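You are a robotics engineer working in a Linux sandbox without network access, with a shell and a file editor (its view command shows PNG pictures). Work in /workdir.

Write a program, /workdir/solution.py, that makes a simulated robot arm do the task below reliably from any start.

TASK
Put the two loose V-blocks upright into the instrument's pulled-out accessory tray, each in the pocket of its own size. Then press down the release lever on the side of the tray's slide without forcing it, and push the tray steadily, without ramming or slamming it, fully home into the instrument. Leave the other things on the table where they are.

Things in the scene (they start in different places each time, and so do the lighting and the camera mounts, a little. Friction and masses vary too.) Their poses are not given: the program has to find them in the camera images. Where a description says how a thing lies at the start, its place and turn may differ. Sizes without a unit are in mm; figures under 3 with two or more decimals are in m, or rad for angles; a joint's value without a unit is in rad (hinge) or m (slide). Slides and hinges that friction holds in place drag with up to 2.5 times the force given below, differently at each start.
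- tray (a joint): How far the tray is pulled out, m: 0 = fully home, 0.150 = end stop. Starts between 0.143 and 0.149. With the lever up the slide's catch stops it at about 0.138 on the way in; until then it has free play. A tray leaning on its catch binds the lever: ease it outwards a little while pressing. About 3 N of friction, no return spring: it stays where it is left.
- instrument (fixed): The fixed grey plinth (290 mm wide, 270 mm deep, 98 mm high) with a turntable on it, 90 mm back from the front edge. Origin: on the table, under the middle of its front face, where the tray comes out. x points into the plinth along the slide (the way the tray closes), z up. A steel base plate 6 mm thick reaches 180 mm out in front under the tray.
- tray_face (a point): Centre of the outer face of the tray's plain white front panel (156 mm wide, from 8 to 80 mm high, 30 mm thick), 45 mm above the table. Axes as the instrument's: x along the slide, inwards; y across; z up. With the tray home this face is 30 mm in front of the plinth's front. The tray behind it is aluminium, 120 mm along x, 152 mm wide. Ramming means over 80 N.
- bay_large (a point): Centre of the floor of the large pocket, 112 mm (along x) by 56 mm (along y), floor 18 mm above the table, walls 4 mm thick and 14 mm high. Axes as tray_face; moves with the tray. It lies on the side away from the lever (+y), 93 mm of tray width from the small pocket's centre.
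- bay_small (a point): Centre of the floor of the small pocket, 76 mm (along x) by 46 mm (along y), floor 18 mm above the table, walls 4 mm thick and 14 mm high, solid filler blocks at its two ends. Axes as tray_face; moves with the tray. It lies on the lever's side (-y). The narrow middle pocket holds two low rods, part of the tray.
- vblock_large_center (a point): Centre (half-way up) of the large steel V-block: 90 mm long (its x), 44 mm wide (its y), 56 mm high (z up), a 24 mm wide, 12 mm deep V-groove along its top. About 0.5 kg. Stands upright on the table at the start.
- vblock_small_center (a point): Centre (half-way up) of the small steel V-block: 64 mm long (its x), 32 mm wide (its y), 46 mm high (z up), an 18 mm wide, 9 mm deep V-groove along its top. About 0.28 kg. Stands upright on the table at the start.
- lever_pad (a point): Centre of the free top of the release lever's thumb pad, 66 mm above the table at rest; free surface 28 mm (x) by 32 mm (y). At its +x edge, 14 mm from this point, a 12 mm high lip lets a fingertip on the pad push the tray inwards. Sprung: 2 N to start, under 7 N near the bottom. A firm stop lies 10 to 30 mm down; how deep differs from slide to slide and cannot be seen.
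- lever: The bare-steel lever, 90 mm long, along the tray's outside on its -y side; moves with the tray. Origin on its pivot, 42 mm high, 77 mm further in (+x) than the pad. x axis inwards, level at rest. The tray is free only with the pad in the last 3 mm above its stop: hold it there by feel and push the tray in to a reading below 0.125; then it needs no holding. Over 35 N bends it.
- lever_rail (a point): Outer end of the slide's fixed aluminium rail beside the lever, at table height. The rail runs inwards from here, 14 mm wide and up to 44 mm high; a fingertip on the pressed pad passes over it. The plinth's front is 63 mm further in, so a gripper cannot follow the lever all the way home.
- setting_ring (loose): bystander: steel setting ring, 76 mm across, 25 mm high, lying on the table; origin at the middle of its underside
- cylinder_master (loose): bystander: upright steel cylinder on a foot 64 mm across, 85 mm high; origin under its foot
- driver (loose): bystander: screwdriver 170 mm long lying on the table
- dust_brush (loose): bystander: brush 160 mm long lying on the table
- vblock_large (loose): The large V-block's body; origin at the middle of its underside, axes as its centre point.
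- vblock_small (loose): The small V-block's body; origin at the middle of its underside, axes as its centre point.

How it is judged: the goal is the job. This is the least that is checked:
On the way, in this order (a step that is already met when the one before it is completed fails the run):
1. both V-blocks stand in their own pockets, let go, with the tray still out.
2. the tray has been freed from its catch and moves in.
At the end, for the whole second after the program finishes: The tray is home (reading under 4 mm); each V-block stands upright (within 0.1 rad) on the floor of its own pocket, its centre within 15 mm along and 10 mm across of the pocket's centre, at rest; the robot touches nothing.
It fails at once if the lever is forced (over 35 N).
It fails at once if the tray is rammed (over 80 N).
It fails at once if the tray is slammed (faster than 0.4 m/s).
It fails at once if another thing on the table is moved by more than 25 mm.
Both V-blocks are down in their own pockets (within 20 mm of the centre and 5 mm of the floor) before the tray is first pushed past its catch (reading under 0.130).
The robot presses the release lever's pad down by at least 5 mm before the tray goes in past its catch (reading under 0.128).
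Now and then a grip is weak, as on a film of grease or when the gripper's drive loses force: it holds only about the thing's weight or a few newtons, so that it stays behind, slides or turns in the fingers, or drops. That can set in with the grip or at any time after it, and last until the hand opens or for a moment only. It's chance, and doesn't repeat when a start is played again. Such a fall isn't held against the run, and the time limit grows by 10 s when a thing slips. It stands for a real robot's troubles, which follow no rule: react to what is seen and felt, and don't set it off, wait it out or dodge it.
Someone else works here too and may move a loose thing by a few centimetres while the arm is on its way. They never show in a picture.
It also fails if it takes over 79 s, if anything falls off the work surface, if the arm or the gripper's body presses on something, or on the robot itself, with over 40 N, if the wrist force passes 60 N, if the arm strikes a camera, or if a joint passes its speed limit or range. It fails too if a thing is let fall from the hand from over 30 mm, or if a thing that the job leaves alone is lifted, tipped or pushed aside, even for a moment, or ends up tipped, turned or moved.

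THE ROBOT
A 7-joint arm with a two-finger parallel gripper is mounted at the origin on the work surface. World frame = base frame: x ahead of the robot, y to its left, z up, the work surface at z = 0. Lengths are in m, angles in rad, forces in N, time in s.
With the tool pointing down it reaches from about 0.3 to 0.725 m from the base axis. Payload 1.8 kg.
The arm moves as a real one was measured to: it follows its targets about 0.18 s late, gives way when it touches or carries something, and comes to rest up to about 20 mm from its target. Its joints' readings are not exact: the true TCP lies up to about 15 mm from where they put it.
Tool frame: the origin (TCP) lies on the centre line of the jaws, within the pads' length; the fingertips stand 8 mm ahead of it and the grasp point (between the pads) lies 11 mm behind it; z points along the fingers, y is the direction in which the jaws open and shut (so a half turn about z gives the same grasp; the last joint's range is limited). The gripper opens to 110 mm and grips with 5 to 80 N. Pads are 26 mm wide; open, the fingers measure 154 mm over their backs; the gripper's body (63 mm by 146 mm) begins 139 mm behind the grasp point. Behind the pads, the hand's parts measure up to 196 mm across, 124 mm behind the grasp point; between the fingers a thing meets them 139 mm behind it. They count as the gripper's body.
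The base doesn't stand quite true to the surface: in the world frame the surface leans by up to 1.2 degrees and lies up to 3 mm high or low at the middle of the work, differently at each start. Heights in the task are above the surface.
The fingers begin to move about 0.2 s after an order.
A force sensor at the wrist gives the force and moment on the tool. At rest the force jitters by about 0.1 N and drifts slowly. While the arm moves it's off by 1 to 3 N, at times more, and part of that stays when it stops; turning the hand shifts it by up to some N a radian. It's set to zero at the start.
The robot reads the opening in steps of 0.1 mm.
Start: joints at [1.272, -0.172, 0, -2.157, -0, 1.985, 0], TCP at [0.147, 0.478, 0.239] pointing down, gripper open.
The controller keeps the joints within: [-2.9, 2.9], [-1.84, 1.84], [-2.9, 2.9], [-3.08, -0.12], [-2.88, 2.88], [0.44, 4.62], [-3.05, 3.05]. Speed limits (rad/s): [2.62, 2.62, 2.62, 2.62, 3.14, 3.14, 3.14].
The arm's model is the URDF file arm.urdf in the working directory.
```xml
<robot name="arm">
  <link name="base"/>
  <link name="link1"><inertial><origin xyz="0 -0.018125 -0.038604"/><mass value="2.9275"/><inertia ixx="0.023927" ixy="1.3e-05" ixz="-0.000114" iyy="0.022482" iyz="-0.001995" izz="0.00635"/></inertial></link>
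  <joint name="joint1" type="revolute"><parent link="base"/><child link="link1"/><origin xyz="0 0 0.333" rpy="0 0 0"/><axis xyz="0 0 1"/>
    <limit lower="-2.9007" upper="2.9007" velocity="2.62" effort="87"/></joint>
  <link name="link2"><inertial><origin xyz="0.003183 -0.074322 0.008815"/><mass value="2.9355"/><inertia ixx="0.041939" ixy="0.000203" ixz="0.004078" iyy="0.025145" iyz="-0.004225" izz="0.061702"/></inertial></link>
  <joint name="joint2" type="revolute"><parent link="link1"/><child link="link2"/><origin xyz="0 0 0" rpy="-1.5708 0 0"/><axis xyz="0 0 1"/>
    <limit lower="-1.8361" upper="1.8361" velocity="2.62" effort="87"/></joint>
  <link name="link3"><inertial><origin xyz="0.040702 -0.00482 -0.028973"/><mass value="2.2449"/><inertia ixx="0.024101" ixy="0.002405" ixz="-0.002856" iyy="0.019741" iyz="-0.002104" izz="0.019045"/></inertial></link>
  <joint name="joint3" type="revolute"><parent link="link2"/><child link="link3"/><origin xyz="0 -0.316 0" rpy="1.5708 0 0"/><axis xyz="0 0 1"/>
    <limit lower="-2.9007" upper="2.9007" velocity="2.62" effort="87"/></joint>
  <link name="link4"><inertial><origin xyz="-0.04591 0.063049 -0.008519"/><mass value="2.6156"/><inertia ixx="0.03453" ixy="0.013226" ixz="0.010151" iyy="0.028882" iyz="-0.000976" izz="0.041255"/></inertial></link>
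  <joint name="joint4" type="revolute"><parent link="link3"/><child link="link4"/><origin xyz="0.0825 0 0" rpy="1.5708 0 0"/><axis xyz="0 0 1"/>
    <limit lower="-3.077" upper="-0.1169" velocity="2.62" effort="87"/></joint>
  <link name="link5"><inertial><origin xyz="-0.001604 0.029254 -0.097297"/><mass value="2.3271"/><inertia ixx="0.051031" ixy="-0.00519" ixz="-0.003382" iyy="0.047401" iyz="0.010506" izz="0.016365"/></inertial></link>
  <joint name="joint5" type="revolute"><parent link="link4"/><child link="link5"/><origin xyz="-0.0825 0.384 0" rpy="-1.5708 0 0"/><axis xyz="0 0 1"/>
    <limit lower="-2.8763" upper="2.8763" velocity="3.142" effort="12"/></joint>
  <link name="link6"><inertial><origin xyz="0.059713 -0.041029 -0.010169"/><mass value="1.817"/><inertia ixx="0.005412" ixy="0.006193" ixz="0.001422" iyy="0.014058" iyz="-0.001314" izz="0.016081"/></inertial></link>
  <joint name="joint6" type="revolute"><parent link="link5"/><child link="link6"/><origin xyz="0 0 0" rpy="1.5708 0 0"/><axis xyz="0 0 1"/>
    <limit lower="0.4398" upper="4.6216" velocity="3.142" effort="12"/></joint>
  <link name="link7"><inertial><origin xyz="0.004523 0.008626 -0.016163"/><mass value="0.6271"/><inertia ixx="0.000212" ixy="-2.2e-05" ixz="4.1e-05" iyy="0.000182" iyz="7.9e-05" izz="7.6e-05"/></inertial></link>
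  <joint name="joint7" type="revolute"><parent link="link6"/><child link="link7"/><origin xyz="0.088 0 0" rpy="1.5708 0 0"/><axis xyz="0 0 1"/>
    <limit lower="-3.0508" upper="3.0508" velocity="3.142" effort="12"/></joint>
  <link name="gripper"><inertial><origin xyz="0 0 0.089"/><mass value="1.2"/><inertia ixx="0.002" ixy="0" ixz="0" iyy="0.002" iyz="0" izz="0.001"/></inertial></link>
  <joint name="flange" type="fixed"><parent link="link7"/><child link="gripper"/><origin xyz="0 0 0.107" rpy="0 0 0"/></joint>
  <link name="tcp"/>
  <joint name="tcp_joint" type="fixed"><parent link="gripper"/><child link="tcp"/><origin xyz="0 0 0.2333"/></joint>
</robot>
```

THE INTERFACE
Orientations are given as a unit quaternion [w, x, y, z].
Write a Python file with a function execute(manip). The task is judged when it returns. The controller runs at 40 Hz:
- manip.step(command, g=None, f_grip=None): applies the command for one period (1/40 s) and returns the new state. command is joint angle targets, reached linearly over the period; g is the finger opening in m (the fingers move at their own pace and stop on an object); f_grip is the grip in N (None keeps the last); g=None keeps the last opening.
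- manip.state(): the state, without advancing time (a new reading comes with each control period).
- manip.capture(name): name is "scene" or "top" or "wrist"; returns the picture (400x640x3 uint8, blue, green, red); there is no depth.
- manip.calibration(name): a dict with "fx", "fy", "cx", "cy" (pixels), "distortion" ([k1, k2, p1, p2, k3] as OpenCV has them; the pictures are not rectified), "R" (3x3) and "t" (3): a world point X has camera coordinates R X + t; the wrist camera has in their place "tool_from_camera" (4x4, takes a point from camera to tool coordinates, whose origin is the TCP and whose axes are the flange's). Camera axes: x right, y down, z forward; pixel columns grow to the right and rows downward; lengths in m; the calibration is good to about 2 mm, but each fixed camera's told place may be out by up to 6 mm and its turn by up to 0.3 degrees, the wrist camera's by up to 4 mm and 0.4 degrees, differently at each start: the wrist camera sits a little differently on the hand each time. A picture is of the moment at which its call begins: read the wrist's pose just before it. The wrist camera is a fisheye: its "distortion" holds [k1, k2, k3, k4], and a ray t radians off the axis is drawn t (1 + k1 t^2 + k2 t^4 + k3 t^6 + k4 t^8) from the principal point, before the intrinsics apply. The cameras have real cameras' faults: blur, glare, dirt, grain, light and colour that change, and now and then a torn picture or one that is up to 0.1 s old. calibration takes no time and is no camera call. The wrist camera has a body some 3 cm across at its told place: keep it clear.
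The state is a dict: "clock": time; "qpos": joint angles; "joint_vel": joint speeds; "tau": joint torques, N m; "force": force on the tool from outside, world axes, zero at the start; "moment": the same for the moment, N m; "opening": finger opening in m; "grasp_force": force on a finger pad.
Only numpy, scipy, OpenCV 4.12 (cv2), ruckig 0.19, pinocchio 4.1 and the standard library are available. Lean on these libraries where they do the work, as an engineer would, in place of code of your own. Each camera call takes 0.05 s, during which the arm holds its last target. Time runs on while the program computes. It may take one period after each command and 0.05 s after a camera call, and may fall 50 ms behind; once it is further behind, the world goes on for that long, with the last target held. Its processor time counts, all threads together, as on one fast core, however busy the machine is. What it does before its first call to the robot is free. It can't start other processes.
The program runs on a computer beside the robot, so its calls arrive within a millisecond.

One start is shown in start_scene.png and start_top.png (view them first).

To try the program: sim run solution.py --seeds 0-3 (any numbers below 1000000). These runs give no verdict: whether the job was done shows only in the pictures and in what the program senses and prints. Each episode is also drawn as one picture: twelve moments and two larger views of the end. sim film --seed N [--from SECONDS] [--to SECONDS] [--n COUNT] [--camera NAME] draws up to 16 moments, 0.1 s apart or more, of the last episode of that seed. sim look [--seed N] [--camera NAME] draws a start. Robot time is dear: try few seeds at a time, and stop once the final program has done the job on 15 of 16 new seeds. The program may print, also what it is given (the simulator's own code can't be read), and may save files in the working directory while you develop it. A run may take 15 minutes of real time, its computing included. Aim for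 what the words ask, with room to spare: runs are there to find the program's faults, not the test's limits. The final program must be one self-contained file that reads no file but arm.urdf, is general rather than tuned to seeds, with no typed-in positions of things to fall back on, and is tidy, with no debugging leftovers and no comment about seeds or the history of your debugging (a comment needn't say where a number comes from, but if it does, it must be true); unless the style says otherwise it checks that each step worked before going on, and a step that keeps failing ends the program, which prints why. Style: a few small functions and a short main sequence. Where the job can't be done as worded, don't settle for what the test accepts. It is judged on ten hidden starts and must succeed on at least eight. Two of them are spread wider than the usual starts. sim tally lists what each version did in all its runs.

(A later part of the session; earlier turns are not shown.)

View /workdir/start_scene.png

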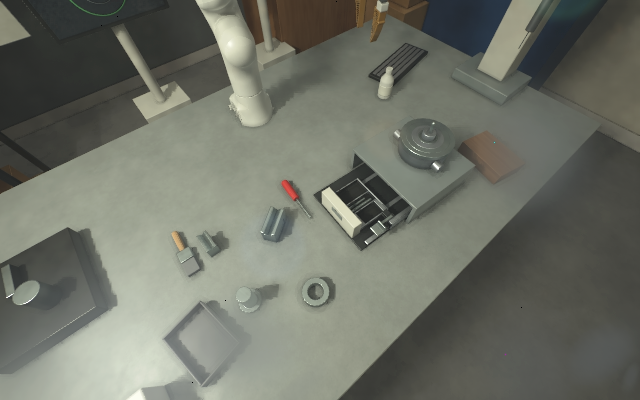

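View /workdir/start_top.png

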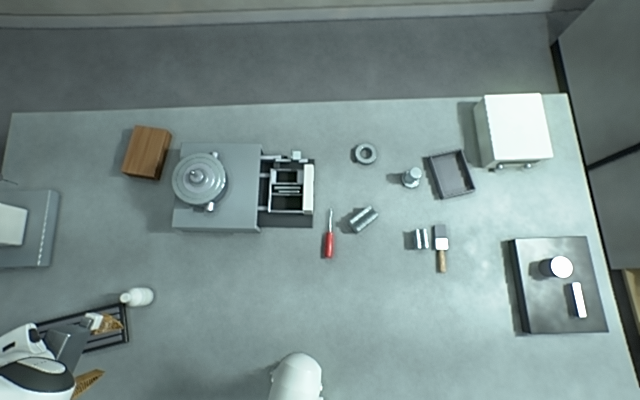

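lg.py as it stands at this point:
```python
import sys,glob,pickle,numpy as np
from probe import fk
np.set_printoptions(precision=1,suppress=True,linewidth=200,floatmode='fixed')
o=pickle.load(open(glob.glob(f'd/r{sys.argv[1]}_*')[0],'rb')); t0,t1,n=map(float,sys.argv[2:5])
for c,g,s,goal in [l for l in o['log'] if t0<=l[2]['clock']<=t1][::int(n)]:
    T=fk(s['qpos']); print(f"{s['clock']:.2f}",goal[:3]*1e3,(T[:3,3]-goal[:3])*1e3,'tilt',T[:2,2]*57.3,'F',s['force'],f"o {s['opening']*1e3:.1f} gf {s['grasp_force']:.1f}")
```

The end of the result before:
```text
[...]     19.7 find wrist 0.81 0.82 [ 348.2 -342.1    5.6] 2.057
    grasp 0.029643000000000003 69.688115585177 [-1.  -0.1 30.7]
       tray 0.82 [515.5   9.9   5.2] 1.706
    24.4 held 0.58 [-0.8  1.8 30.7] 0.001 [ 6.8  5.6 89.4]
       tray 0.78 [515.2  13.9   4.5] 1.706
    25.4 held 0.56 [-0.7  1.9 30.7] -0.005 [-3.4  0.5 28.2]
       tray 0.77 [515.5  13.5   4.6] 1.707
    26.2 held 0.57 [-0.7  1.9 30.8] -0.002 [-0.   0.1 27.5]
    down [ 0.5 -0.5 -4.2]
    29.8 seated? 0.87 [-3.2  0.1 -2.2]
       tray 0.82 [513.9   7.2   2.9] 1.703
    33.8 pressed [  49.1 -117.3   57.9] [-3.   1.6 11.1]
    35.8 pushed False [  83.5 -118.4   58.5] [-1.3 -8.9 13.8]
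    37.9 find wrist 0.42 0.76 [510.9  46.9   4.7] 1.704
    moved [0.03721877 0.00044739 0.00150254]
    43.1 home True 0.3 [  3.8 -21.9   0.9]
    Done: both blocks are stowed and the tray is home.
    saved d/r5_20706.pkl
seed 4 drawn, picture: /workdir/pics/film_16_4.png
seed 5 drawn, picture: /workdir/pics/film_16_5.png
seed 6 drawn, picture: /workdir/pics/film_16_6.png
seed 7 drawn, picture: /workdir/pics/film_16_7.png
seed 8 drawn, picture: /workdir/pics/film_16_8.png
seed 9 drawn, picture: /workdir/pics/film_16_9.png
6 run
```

```bash
cd /workdir; python3 lg.py 2 21.8 24 3; echo; python3 lg.py 1 8.6 13 4; echo; python3 lg.py 3 8.4 11 3; echo; python3 lg.py 3 41 45.2 6; echo; python3 lg.py 5 32.5 36 6
python3 -c "
import pickle,glob,cv2,numpy as np
im=[]
for k in range(6):
    o=pickle.load(open(glob.glob(f'd/r{k}_*')[0],'rb')); a=o['shots'][-1][2][90:320,200:440]; im.append(cv2.resize(cv2.convertScaleAbs(a,alpha=110/a.mean()),None,fx=2.2,fy=2.2,interpolation=cv2.INTER_CUBIC))
cv2.imwrite('m.png',np.vstack([np.hstack(im[:3]),np.hstack(im[3:])]))"; sim film --seed 8 --from 38 --to 47 --n 8 --camera scene
```

View /workdir/m.png

```text
21.82 [ 635.8 -155.0   28.5] [-2.3 -1.4  0.7] tilt [-0.3 -0.1] F [-0.2  2.6 -0.1] o 56.0 gf 0.0
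21.89 [ 635.8 -155.0   28.5] [-1.5 -1.5  1.0] tilt [-0.2 -0.2] F [-0.3  2.6 -0.1] o 56.0 gf 0.0
21.97 [ 635.8 -155.0   28.5] [-0.7 -1.7  1.2] tilt [-0.1 -0.2] F [-0.2  2.3  0.2] o 56.0 gf 0.0
22.04 [ 635.8 -155.0   28.5] [-0.3 -1.9  1.3] tilt [-0.0 -0.2] F [0.0 2.7 0.1] o 56.0 gf 0.0
22.12 [ 635.8 -155.0   28.5] [-0.3 -1.8  1.3] tilt [-0.0 -0.2] F [-0.1  2.6 -0.0] o 39.0 gf 0.0
22.19 [ 635.8 -155.0   28.5] [ 0.2 -1.4  1.4] tilt [ 0.1 -0.2] F [-0.4  2.4  1.5] o 29.8 gf 69.8
22.27 [ 635.8 -155.0   28.5] [ 0.2 -1.3  1.4] tilt [ 0.1 -0.2] F [-0.2  2.5  0.3] o 29.8 gf 69.8
22.34 [ 635.8 -155.0   28.5] [ 0.2 -1.4  1.4] tilt [ 0.1 -0.2] F [0.0 1.9 0.6] o 29.4 gf 52.3
22.42 [ 635.8 -155.0   28.9] [ 0.2 -1.4  0.9] tilt [ 0.1 -0.2] F [-0.1  2.1  0.9] o 30.4 gf 27.9
22.49 [ 635.8 -155.0   31.9] [ 0.2 -1.4 -2.0] tilt [ 0.1 -0.2] F [-0.5  2.2  0.5] o 30.4 gf 27.1
22.57 [ 635.8 -155.0   39.7] [ 0.4 -1.4 -9.5] tilt [ 0.1 -0.2] F [ 0.0  2.4 -3.1] o 30.4 gf 27.1
22.64 [ 635.8 -155.0   52.1] [  0.0  -1.2 -20.8] tilt [-0.1 -0.2] F [-0.3  2.6 -4.1] o 30.4 gf 27.1
22.72 [ 635.8 -155.0   66.8] [ -0.0  -1.1 -30.8] tilt [-0.2 -0.1] F [-0.7  2.2 -4.3] o 30.1 gf 27.1
22.79 [ 635.8 -155.0   81.8] [  0.6  -1.1 -36.1] tilt [-0.4 -0.1] F [-1.0  2.8 -4.0] o 29.5 gf 27.1
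22.87 [ 635.8 -155.0   96.8] [  1.5  -1.2 -36.7] tilt [-0.4 -0.0] F [-0.5  2.2 -2.5] o 25.3 gf 9.1
22.94 [ 635.8 -155.0   97.3] [  2.7  -1.2 -19.0] tilt [-0.2 -0.1] F [ 0.7  1.8 -1.3] o 19.6 gf 0.0
23.02 [ 635.8 -155.0  100.2] [ 6.7 -1.9 -4.8] tilt [ 0.9 -0.3] F [-0.1  3.2  2.3] o 18.3 gf 0.0
23.09 [ 635.8 -155.0  107.6] [ 9.2 -2.3 -1.5] tilt [ 1.6 -0.5] F [1.1 2.1 2.1] o 18.1 gf 0.0
23.17 [ 635.8 -155.0  118.0] [ 4.8 -1.0 -7.2] tilt [ 1.0 -0.3] F [-0.6  2.9 -0.0] o 18.0 gf 0.0
23.24 [ 635.8 -155.0  128.9] [  1.3   0.0 -14.4] tilt [ 0.4 -0.2] F [-0.9  2.9 -0.3] o 18.0 gf 0.0
23.32 [ 635.8 -155.0  137.7] [  0.5   0.4 -18.3] tilt [-0.0 -0.1] F [-0.2  2.5 -0.9] o 18.0 gf 0.0
23.39 [ 635.8 -155.0  142.3] [  1.1   0.3 -16.2] tilt [-0.2 -0.0] F [ 0.2  2.3 -0.7] o 18.0 gf 0.0
23.47 [ 635.8 -155.0  143.4] [  2.7   0.0 -10.2] tilt [ 0.1 -0.1] F [1.0 2.2 0.6] o 18.0 gf 0.0
23.54 [ 635.8 -155.0  143.4] [ 4.3 -0.3 -4.4] tilt [ 0.6 -0.2] F [-0.4  2.7  0.4] o 18.0 gf 0.0
23.62 [ 635.5 -156.0  144.2] [ 3.6  0.9 -1.8] tilt [ 0.5 -0.2] F [-0.3  2.5  0.1] o 18.0 gf 0.0
23.69 [ 633.9 -160.3  147.6] [ 2.8  5.8 -3.8] tilt [ 0.2 -0.1] F [-0.4  2.6  0.1] o 18.0 gf 0.0
23.77 [ 630.6 -169.2  154.6] [ 4.6 14.3 -9.9] tilt [ 0.0 -0.0] F [ 0.1  3.4 -0.4] o 27.1 gf 0.0
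23.84 [ 626.4 -180.6  163.6] [  7.1  22.3 -16.6] tilt [-0.2  0.0] F [ 0.5  4.1 -0.7] o 53.5 gf 0.0
23.92 [ 622.3 -191.9  172.5] [  8.5  26.0 -20.6] tilt [-0.3  0.1] F [ 0.8  3.0 -1.7] o 84.0 gf 0.0
23.99 [ 619.1 -200.7  179.4] [  8.0  23.2 -19.7] tilt [-0.4  0.1] F [ 0.2  3.0 -0.9] o 104.4 gf 0.0

8.62 [ 511.6 -348.0   20.2] [-2.2 -1.1  3.1] tilt [-0.3 -0.1] F [ 2.8 -1.6 -0.8] o 68.0 gf 0.0
8.72 [ 511.6 -348.0   20.2] [-2.5 -0.5  1.6] tilt [-0.4  0.0] F [ 2.8 -2.0 -0.3] o 68.0 gf 0.0
8.82 [ 511.6 -348.0   20.2] [-1.1 -1.3  2.0] tilt [-0.2 -0.1] F [ 2.7 -2.0  0.3] o 68.0 gf 0.0
8.92 [ 511.6 -348.0   20.2] [-0.3 -1.7  2.3] tilt [-0.0 -0.2] F [ 2.7 -2.1  0.1] o 68.0 gf 0.0
9.02 [ 511.6 -348.0   20.2] [-0.2 -1.8  2.3] tilt [-0.0 -0.2] F [ 2.5 -2.1 -0.1] o 51.0 gf 0.0
9.12 [ 511.6 -348.0   20.2] [ 0.3 -1.1  2.3] tilt [ 0.0 -0.2] F [ 2.2 -2.0  2.3] o 41.8 gf 70.0
9.22 [ 511.6 -348.0   20.2] [ 0.3 -1.1  2.3] tilt [ 0.0 -0.2] F [ 2.3 -2.2  2.2] o 41.8 gf 70.0
9.32 [ 511.6 -348.0   20.3] [ 0.3 -1.1  2.1] tilt [ 0.0 -0.2] F [ 2.8 -2.2  1.0] o 43.1 gf 19.0
9.42 [ 511.8 -348.7   21.6] [ 0.2 -0.4  0.8] tilt [ 0.0 -0.2] F [ 2.7 -2.0  1.1] o 43.2 gf 18.1
9.52 [ 512.0 -349.1   22.4] [ 0.2 -0.1  0.2] tilt [ 0.1 -0.2] F [ 2.0 -1.6 -1.5] o 43.2 gf 18.1
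9.62 [ 512.0 -349.1   22.4] [ 0.2 -0.1  0.2] tilt [ 0.1 -0.2] F [ 2.1 -1.7 -1.2] o 43.2 gf 18.1
9.72 [ 512.0 -349.1   22.4] [ 0.3 -0.2  0.2] tilt [ 0.1 -0.2] F [ 2.0 -1.5 -1.6] o 43.2 gf 18.1
9.82 [ 512.0 -349.1   22.4] [ 0.3 -0.2  0.5] tilt [ 0.1 -0.2] F [ 1.8 -1.9 -1.7] o 43.2 gf 18.1
9.92 [ 512.0 -349.1   19.9] [ 0.5 -0.3  3.3] tilt [ 0.0 -0.2] F [ 2.3 -1.8 -1.3] o 43.2 gf 18.1
10.02 [ 512.0 -349.1   17.4] [ 0.5 -0.3  5.8] tilt [ 0.0 -0.2] F [ 2.4 -1.9 -1.1] o 43.2 gf 18.1
10.12 [ 512.0 -349.1   14.9] [ 0.5 -0.3  8.2] tilt [ 0.0 -0.2] F [ 2.2 -1.8  0.6] o 43.2 gf 18.1
10.22 [ 512.0 -349.1   12.4] [ 0.5 -0.4 10.6] tilt [ 0.1 -0.2] F [ 1.9 -1.7  1.7] o 43.2 gf 18.1
10.32 [ 512.0 -349.1    9.9] [ 1.0 -0.6 12.1] tilt [ 0.1 -0.2] F [ 1.8 -1.9  1.8] o 43.2 gf 18.1
10.42 [ 512.1 -349.2   10.9] [ 1.5 -1.0  8.9] tilt [ 0.2 -0.3] F [ 2.3 -2.0  1.8] o 43.2 gf 18.1
10.52 [ 512.4 -349.5   15.9] [ 1.2 -0.8  1.2] tilt [ 0.2 -0.3] F [ 2.9 -2.0  1.3] o 43.2 gf 18.1
10.62 [ 512.8 -349.7   21.0] [ 0.5 -0.2 -4.8] tilt [ 0.1 -0.2] F [ 2.9 -2.1 -0.7] o 43.2 gf 18.1
10.72 [ 512.9 -349.8   22.0] [ 0.4 -0.2 -5.8] tilt [ 0.1 -0.2] F [ 3.1 -2.3 -1.0] o 43.2 gf 18.1
10.82 [ 512.9 -349.8   22.0] [ 0.3 -0.1 -5.8] tilt [ 0.1 -0.2] F [ 3.4 -2.5 -1.6] o 43.2 gf 18.1
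10.92 [ 512.9 -349.8   22.0] [-0.0  0.1 -5.5] tilt [ 0.0 -0.1] F [ 3.0 -2.4 -1.5] o 43.2 gf 18.1
11.02 [ 512.9 -349.8   22.0] [-0.0  0.1 -4.8] tilt [-0.1 -0.1] F [ 2.5 -2.1  0.0] o 56.1 gf 0.0
11.12 [ 512.9 -349.8   22.0] [ 0.6 -0.2 -3.7] tilt [-0.1 -0.1] F [ 3.1 -2.2  0.2] o 61.3 gf 0.0
11.22 [ 512.9 -349.8   22.0] [ 0.7 -0.1 -2.9] tilt [-0.0 -0.1] F [ 2.7 -2.2 -0.2] o 61.9 gf 0.0
11.32 [ 512.9 -349.8   22.5] [ 0.7 -0.1 -2.6] tilt [-0.0 -0.0] F [ 2.8 -2.0 -0.2] o 62.0 gf 0.0
11.42 [ 512.9 -349.8   27.4] [ 0.8 -0.0 -6.9] tilt [-0.0 -0.0] F [ 2.8 -2.0 -0.3] o 62.0 gf 0.0
11.52 [ 512.9 -349.8   41.6] [  0.2   0.4 -19.0] tilt [-0.1  0.0] F [ 2.7 -2.0 -1.2] o 62.0 gf 0.0
11.62 [ 512.9 -349.8   64.7] [ -0.3   0.8 -34.6] tilt [-0.3  0.2] F [ 2.7 -1.5 -1.6] o 62.0 gf 0.0
11.72 [ 512.9 -349.8   91.8] [  0.4   0.5 -44.3] tilt [-0.4  0.3] F [ 2.3 -2.6 -1.8] o 62.0 gf 0.0
11.82 [ 512.9 -349.8  116.8] [  1.8  -0.3 -42.7] tilt [-0.4  0.3] F [ 2.2 -2.6 -0.6] o 62.0 gf 0.0
11.92 [ 512.9 -349.8  134.0] [  2.3  -0.5 -29.4] tilt [-0.2  0.2] F [ 3.5 -3.1  1.3] o 62.0 gf 0.0
12.02 [ 512.9 -349.8  141.5] [  1.6   0.2 -10.7] tilt [ 0.3 -0.1] F [ 2.0 -2.0  2.2] o 62.0 gf 0.0
12.12 [ 512.9 -349.8  142.7] [ 4.3 -1.6  4.2] tilt [ 1.3 -0.8] F [ 3.1 -1.7  3.0] o 62.0 gf 0.0
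12.22 [ 512.5 -349.9  143.0] [ 3.5 -0.6  6.8] tilt [ 1.1 -0.6] F [ 3.1 -2.1  1.2] o 62.0 gf 0.0
12.32 [ 507.6 -351.4  146.8] [5.2 3.1 0.7] tilt [ 0.4 -0.2] F [ 2.5 -1.6  0.0] o 62.0 gf 0.0
12.42 [ 495.0 -355.4  156.6] [ 14.8   7.1 -10.7] tilt [0.0 0.1] F [ 3.9 -1.5 -0.4] o 79.0 gf 0.0
12.52 [ 479.3 -360.2  168.7] [ 23.4   8.6 -20.2] tilt [-0.3  0.3] F [ 3.9 -1.7 -1.3] o 105.4 gf 0.0
12.62 [ 466.7 -364.1  178.5] [ 23.5   5.9 -21.5] tilt [-0.4  0.5] F [ 3.7 -2.0 -0.9] o 109.5 gf 0.0
12.72 [ 461.7 -365.7  182.4] [ 14.3  -0.6 -12.7] tilt [-0.2  0.3] F [ 2.0 -1.9  0.2] o 110.0 gf 0.0
12.82 [ 461.3 -365.8  182.7] [ 6.5 -6.2 -1.9] tilt [ 0.5 -0.2] F [ 1.2 -3.0  1.0] o 110.0 gf 0.0
12.92 [ 461.3 -365.8  182.7] [ 3.2 -4.4  3.2] tilt [ 0.6 -0.3] F [ 2.3 -2.4  0.6] o 110.0 gf 0.0

8.42 [ 363.6 -232.7   24.2] [-1.8  0.3  1.3] tilt [-0.2  0.2] F [-3.0 -1.7 -0.1] o 68.0 gf 0.0
8.49 [ 363.6 -232.7   24.2] [-0.2 -0.7  1.5] tilt [0.0 0.0] F [-2.8 -2.0  0.1] o 68.0 gf 0.0
8.57 [ 363.6 -232.7   24.2] [ 0.5 -1.2  1.6] tilt [ 0.1 -0.1] F [-2.9 -2.0  0.2] o 68.0 gf 0.0
8.64 [ 363.6 -232.7   24.2] [ 0.7 -1.3  1.5] tilt [ 0.2 -0.1] F [-3.0 -1.9 -0.1] o 64.9 gf 0.0
8.72 [ 363.6 -232.7   24.2] [ 0.6 -1.1  1.4] tilt [ 0.1 -0.1] F [-2.7  0.6 -3.5] o 42.8 gf 23.6
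8.79 [ 363.6 -232.7   24.2] [ 0.6 -1.1  1.4] tilt [ 0.2 -0.1] F [-3.3 -2.0  2.2] o 41.8 gf 70.0
8.87 [ 363.6 -232.7   24.2] [ 0.6 -1.1  1.4] tilt [ 0.2 -0.1] F [-3.2 -2.3  1.4] o 41.8 gf 70.0
8.94 [ 363.6 -232.7   24.3] [ 0.6 -1.1  1.4] tilt [ 0.2 -0.1] F [-3.3 -2.4  1.5] o 41.8 gf 70.0
9.02 [ 363.6 -232.7   25.2] [ 0.6 -1.1  0.4] tilt [ 0.2 -0.1] F [-3.4 -2.3  1.5] o 41.8 gf 70.0
9.09 [ 363.6 -232.7   29.6] [ 0.7 -1.1 -3.9] tilt [ 0.2 -0.1] F [-2.7 -2.5 -1.9] o 41.8 gf 70.0
9.17 [ 363.6 -232.7   39.2] [  0.4  -0.8 -13.3] tilt [ 0.1 -0.1] F [-2.3 -2.2 -5.8] o 41.8 gf 70.0
9.24 [ 363.6 -232.7   52.6] [ -1.0   0.3 -25.4] tilt [-0.2  0.2] F [-3.0 -1.9 -7.3] o 41.8 gf 70.0
9.32 [ 363.6 -232.7   67.6] [ -2.1   1.3 -34.9] tilt [-0.6  0.4] F [-3.1 -1.9 -7.5] o 41.8 gf 70.0
9.39 [ 363.6 -232.7   82.6] [ -1.9   1.3 -39.3] tilt [-0.9  0.6] F [-3.2 -1.4 -7.3] o 41.8 gf 70.0
9.47 [ 363.6 -232.7   97.6] [ -0.6   0.5 -39.5] tilt [-0.9  0.6] F [-3.1 -2.4 -7.2] o 41.8 gf 70.0
9.54 [ 363.6 -232.7  112.6] [  1.0  -0.3 -37.2] tilt [-0.8  0.5] F [-2.1 -1.8 -5.8] o 41.8 gf 70.0
9.62 [ 363.6 -232.7  126.8] [  1.9  -0.8 -33.5] tilt [-0.5  0.4] F [-2.6 -1.5 -4.7] o 41.8 gf 70.0
9.69 [ 363.6 -232.7  138.0] [  1.6  -0.5 -27.6] tilt [-0.3  0.3] F [-2.4 -1.8 -4.5] o 41.6 gf 57.1
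9.77 [ 363.6 -232.7  144.0] [  0.6   0.2 -18.2] tilt [-0.1  0.2] F [-2.7 -2.0 -2.9] o 41.9 gf 36.7
9.84 [ 363.6 -232.7  145.9] [ 0.3  0.5 -7.2] tilt [ 0.3 -0.1] F [-3.9 -1.1 -1.5] o 39.5 gf 35.6
9.92 [ 363.6 -232.7  146.0] [ 3.3 -1.4  1.5] tilt [ 1.2 -0.6] F [-2.8 -2.3  1.7] o 32.0 gf 0.0
9.99 [ 363.1 -232.3  146.4] [ 5.2 -2.7  5.3] tilt [ 1.5 -0.8] F [-2.7 -1.9  1.2] o 30.4 gf 0.0
10.07 [ 360.2 -230.1  149.1] [ 6.7 -4.0  3.1] tilt [ 1.1 -0.6] F [-2.7 -2.3  0.2] o 30.1 gf 0.0
10.14 [ 352.9 -224.6  155.9] [11.6 -8.0 -4.7] tilt [ 0.6 -0.3] F [-2.5 -2.2 -0.2] o 33.1 gf 0.0
10.22 [ 342.9 -217.0  165.2] [ 17.1 -12.6 -14.6] tilt [0.0 0.1] F [-2.4 -2.4 -1.3] o 56.0 gf 0.0
10.29 [ 332.7 -209.3  174.7] [ 20.4 -15.2 -22.1] tilt [-0.6  0.5] F [-2.4 -2.3 -1.3] o 85.7 gf 0.0
10.37 [ 324.8 -203.3  182.0] [ 19.6 -14.3 -23.4] tilt [-1.1  0.8] F [-3.2 -2.4 -1.3] o 104.9 gf 0.0
10.44 [ 321.1 -200.5  185.4] [ 14.4  -9.9 -17.7] tilt [-1.2  0.9] F [-2.6 -2.4 -0.3] o 109.0 gf 0.0
10.52 [ 320.5 -200.0  186.0] [ 9.1 -5.7 -8.6] tilt [-0.7  0.6] F [-3.9 -1.4  1.1] o 109.8 gf 0.0
10.59 [ 320.5 -200.0  186.0] [ 7.1 -4.3 -1.6] tilt [ 0.3 -0.0] F [-3.4 -1.5  1.7] o 110.0 gf 0.0
10.67 [ 320.5 -200.0  186.0] [ 4.5 -2.6  1.6] tilt [ 0.8 -0.3] F [-3.2 -1.8  1.2] o 110.0 gf 0.0
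10.74 [ 320.5 -200.0  186.0] [ 0.6 -0.1  2.1] tilt [ 0.5 -0.2] F [-3.7 -1.6  0.5] o 110.0 gf 0.0
10.82 [ 320.5 -200.0  186.0] [-1.2  1.1  1.4] tilt [0.3 0.0] F [-3.3 -1.8  0.4] o 110.0 gf 0.0
10.89 [ 320.5 -200.0  186.0] [-1.7  1.3  0.1] tilt [0.1 0.1] F [-3.0 -2.0  0.1] o 110.0 gf 0.0
10.97 [ 320.5 -200.0  186.0] [-2.1  1.5 -1.3] tilt [-0.1  0.2] F [-2.7 -1.8 -0.3] o 110.0 gf 0.0

41.01 [640.3 -36.2  68.4] [1.0 1.5 8.6] tilt [ 0.2 -0.1] F [-3.0 -1.6  1.9] o 0.5 gf 0.9
41.16 [640.2 -36.9  65.1] [1.0 1.4 8.8] tilt [ 0.2 -0.1] F [-3.2 -1.7  2.5] o 0.5 gf 1.1
41.31 [640.2 -37.6  61.8] [1.1 1.5 8.9] tilt [ 0.2 -0.1] F [-3.3 -1.5  3.0] o 0.5 gf 1.3
41.46 [640.1 -38.2  58.5] [1.1 1.6 8.8] tilt [ 0.2 -0.1] F [-3.4 -1.3  3.0] o 0.5 gf 1.4
41.61 [640.1 -38.9  55.2] [1.3 1.8 9.2] tilt [ 0.2 -0.1] F [-3.7 -0.9  3.4] o 0.5 gf 1.5
41.76 [640.0 -39.5  51.9] [1.4 2.0 9.7] tilt [ 0.2 -0.1] F [-3.4 -0.7  3.7] o 0.5 gf 1.6
41.91 [639.9 -40.2  48.6] [ 1.5  2.3 10.2] tilt [ 0.2 -0.1] F [-3.7 -0.2  4.1] o 0.5 gf 1.7
42.06 [639.9 -40.9  45.3] [ 1.6  2.7 10.6] tilt [ 0.3 -0.1] F [-3.6  0.2  4.4] o 0.5 gf 1.8
42.21 [639.8 -41.5  42.0] [ 1.8  2.6 11.0] tilt [ 0.3 -0.1] F [-3.6 -0.3  4.9] o 0.5 gf 2.0
42.36 [639.8 -42.2  38.7] [ 2.0  2.1 11.3] tilt [ 0.3 -0.1] F [-3.6 -0.5  5.3] o 0.5 gf 2.0
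42.51 [639.7 -42.8  35.4] [ 2.2  2.0 11.4] tilt [ 0.4 -0.1] F [-3.6 -0.3  5.6] o 0.5 gf 2.1
42.66 [639.7 -43.5  32.1] [ 2.5  2.2 11.8] tilt [ 0.4 -0.1] F [-3.7  0.2  7.0] o 0.5 gf 2.9
42.81 [639.6 -44.1  28.8] [ 2.7  2.7 14.5] tilt [ 0.4 -0.1] F [-4.3  0.8  8.8] o 0.5 gf 3.4
42.96 [639.6 -44.1  25.7] [ 2.7  2.6 16.8] tilt [ 0.5 -0.1] F [-4.8  1.3 11.3] o 0.5 gf 4.5
43.11 [639.9 -40.3  24.3] [ 2.5 -0.9 17.7] tilt [ 0.5 -0.1] F [-5.2  1.2 13.1] o 0.5 gf 5.3
43.26 [640.2 -36.6  23.6] [ 2.3 -4.1 18.1] tilt [ 0.5 -0.1] F [-5.7  0.3 14.4] o 0.5 gf 6.1
43.41 [640.6 -32.9  23.4] [ 2.1 -6.9 18.2] tilt [ 0.5 -0.2] F [-6.1 -2.5 15.2] o 0.5 gf 7.1
43.56 [640.9 -29.1  23.5] [ 1.8 -9.8 18.1] tilt [ 0.5 -0.4] F [-6.4 -5.3 15.5] o 0.5 gf 7.8
43.71 [641.2 -25.4  23.6] [  1.6 -12.8  17.9] tilt [ 0.5 -0.5] F [-6.7 -7.7 15.6] o 0.5 gf 8.5
43.86 [641.5 -21.6  23.9] [  1.4 -14.9  17.6] tilt [ 0.5 -0.5] F [-6.6 -8.8 16.0] o 0.5 gf 8.6
44.01 [641.8 -17.9  24.2] [  1.6 -14.1  17.5] tilt [ 0.6 -0.5] F [-6.7 -8.5 15.7] o 0.5 gf 8.7
44.16 [642.1 -14.2  24.4] [  1.9 -11.9  17.3] tilt [ 0.6 -0.5] F [-5.9 -8.3 15.8] o 0.5 gf 8.6
44.31 [642.4 -10.4  24.5] [  2.2 -10.7  17.4] tilt [ 0.7 -0.5] F [-6.0 -8.3 15.5] o 0.5 gf 8.4
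44.46 [642.8  -6.7  24.7] [  2.3 -10.8  17.2] tilt [ 0.7 -0.5] F [-6.1 -8.4 15.8] o 0.5 gf 8.4
44.61 [643.1  -3.0  24.9] [  2.4 -11.3  17.1] tilt [ 0.7 -0.5] F [-6.0 -8.2 15.7] o 0.5 gf 8.4
44.76 [643.4   0.8  25.1] [  2.5 -11.6  17.0] tilt [ 0.8 -0.5] F [-6.2 -8.5 15.4] o 0.5 gf 8.4
44.91 [643.7   4.5  25.2] [  2.7 -11.5  17.0] tilt [ 0.8 -0.5] F [-6.4 -8.1 15.5] o 0.5 gf 8.4
45.06 [643.8   4.2  28.5] [ 3.3 -7.8 14.0] tilt [ 0.8 -0.5] F [-7.3 -7.2 14.1] o 0.5 gf 7.7

32.51 [622.4  74.6  70.0] [0.4 2.2 6.8] tilt [0.1 0.1] F [-4.2  0.3  0.1] o 0.5 gf 0.0
32.66 [622.5  73.9  66.7] [0.8 2.3 7.0] tilt [0.1 0.1] F [-4.5 -0.2  1.3] o 0.5 gf 0.8
32.81 [622.6  73.3  63.4] [0.7 2.4 8.1] tilt [0.2 0.1] F [-4.2 -0.2  1.8] o 0.5 gf 0.9
32.96 [622.7  72.6  60.1] [0.6 2.4 8.8] tilt [0.2 0.1] F [-4.6 -0.0  2.4] o 0.5 gf 1.1
33.11 [622.8  72.0  56.8] [0.7 2.4 9.0] tilt [0.2 0.1] F [-4.7  0.1  2.5] o 0.5 gf 1.3
33.26 [622.9  71.3  53.5] [0.6 2.5 9.0] tilt [0.2 0.1] F [-4.8  0.2  3.0] o 0.5 gf 1.5
33.41 [622.9  70.6  50.2] [0.6 2.7 9.4] tilt [0.2 0.1] F [-5.4  0.6  5.6] o 0.5 gf 3.0
33.56 [623.0  70.0  46.9] [ 0.6  3.2 12.4] tilt [0.2 0.1] F [-6.1  0.7  7.2] o 0.5 gf 3.5
33.71 [623.1  69.3  43.6] [ 0.7  3.7 15.2] tilt [0.3 0.1] F [-6.8  1.3 10.1] o 0.5 gf 4.9
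33.86 [622.8  71.6  41.5] [ 1.0  1.3 16.9] tilt [0.3 0.1] F [-7.5  1.7 12.6] o 0.5 gf 5.9
34.01 [622.3  75.3  40.7] [ 1.5 -2.4 17.5] tilt [0.3 0.1] F [-7.8  1.3 14.0] o 0.5 gf 6.6
34.16 [621.8  79.0  40.5] [ 2.0 -5.7 17.6] tilt [0.4 0.1] F [-8.0 -1.6 15.3] o 0.5 gf 7.6
34.31 [621.3  82.7  40.7] [ 2.5 -8.9 17.4] tilt [ 0.4 -0.1] F [-7.6 -4.3 15.7] o 0.5 gf 8.1
34.46 [620.8  86.5  41.2] [  2.9 -12.2  16.9] tilt [ 0.4 -0.2] F [-7.5 -7.1 16.4] o 0.5 gf 8.7
34.61 [620.3  90.2  41.8] [  3.5 -15.3  16.3] tilt [ 0.4 -0.2] F [-7.0 -9.7 16.8] o 0.5 gf 9.1
34.76 [619.8  93.9  42.7] [  3.9 -17.8  15.5] tilt [ 0.4 -0.2] F [ -6.9 -11.2  16.9] o 0.5 gf 9.3
34.91 [619.3  97.6  43.4] [  4.0 -17.0  14.7] tilt [ 0.5 -0.2] F [ -6.6 -11.2  16.5] o 0.5 gf 9.1
35.06 [618.7 101.3  43.9] [  3.8 -14.0  14.3] tilt [ 0.5 -0.2] F [ -6.3 -10.1  15.7] o 0.5 gf 8.7
35.21 [618.2 105.0  44.1] [  3.7 -12.0  14.1] tilt [ 0.5 -0.2] F [-6.6 -9.2 15.1] o 0.5 gf 8.3
35.36 [617.7 108.7  44.0] [  3.8 -11.8  14.3] tilt [ 0.6 -0.2] F [-6.0 -9.0 14.4] o 0.5 gf 8.0
35.51 [617.2 112.5  43.7] [  3.9 -12.5  14.6] tilt [ 0.6 -0.2] F [-5.6 -9.3 14.1] o 0.5 gf 7.8
35.66 [616.7 116.2  43.2] [  4.1 -12.9  15.2] tilt [ 0.6 -0.2] F [-5.4 -8.8 13.6] o 0.5 gf 7.5
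35.81 [616.2 119.9  42.5] [  4.2 -12.7  15.8] tilt [ 0.7 -0.2] F [-5.4 -8.9 13.8] o 0.5 gf 7.6
35.96 [616.3 119.5  45.9] [ 3.9 -9.0 12.6] tilt [ 0.7 -0.2] F [-6.5 -7.4 12.4] o 0.5 gf 6.8
picture: /workdir/pics/part_0_8.png
```

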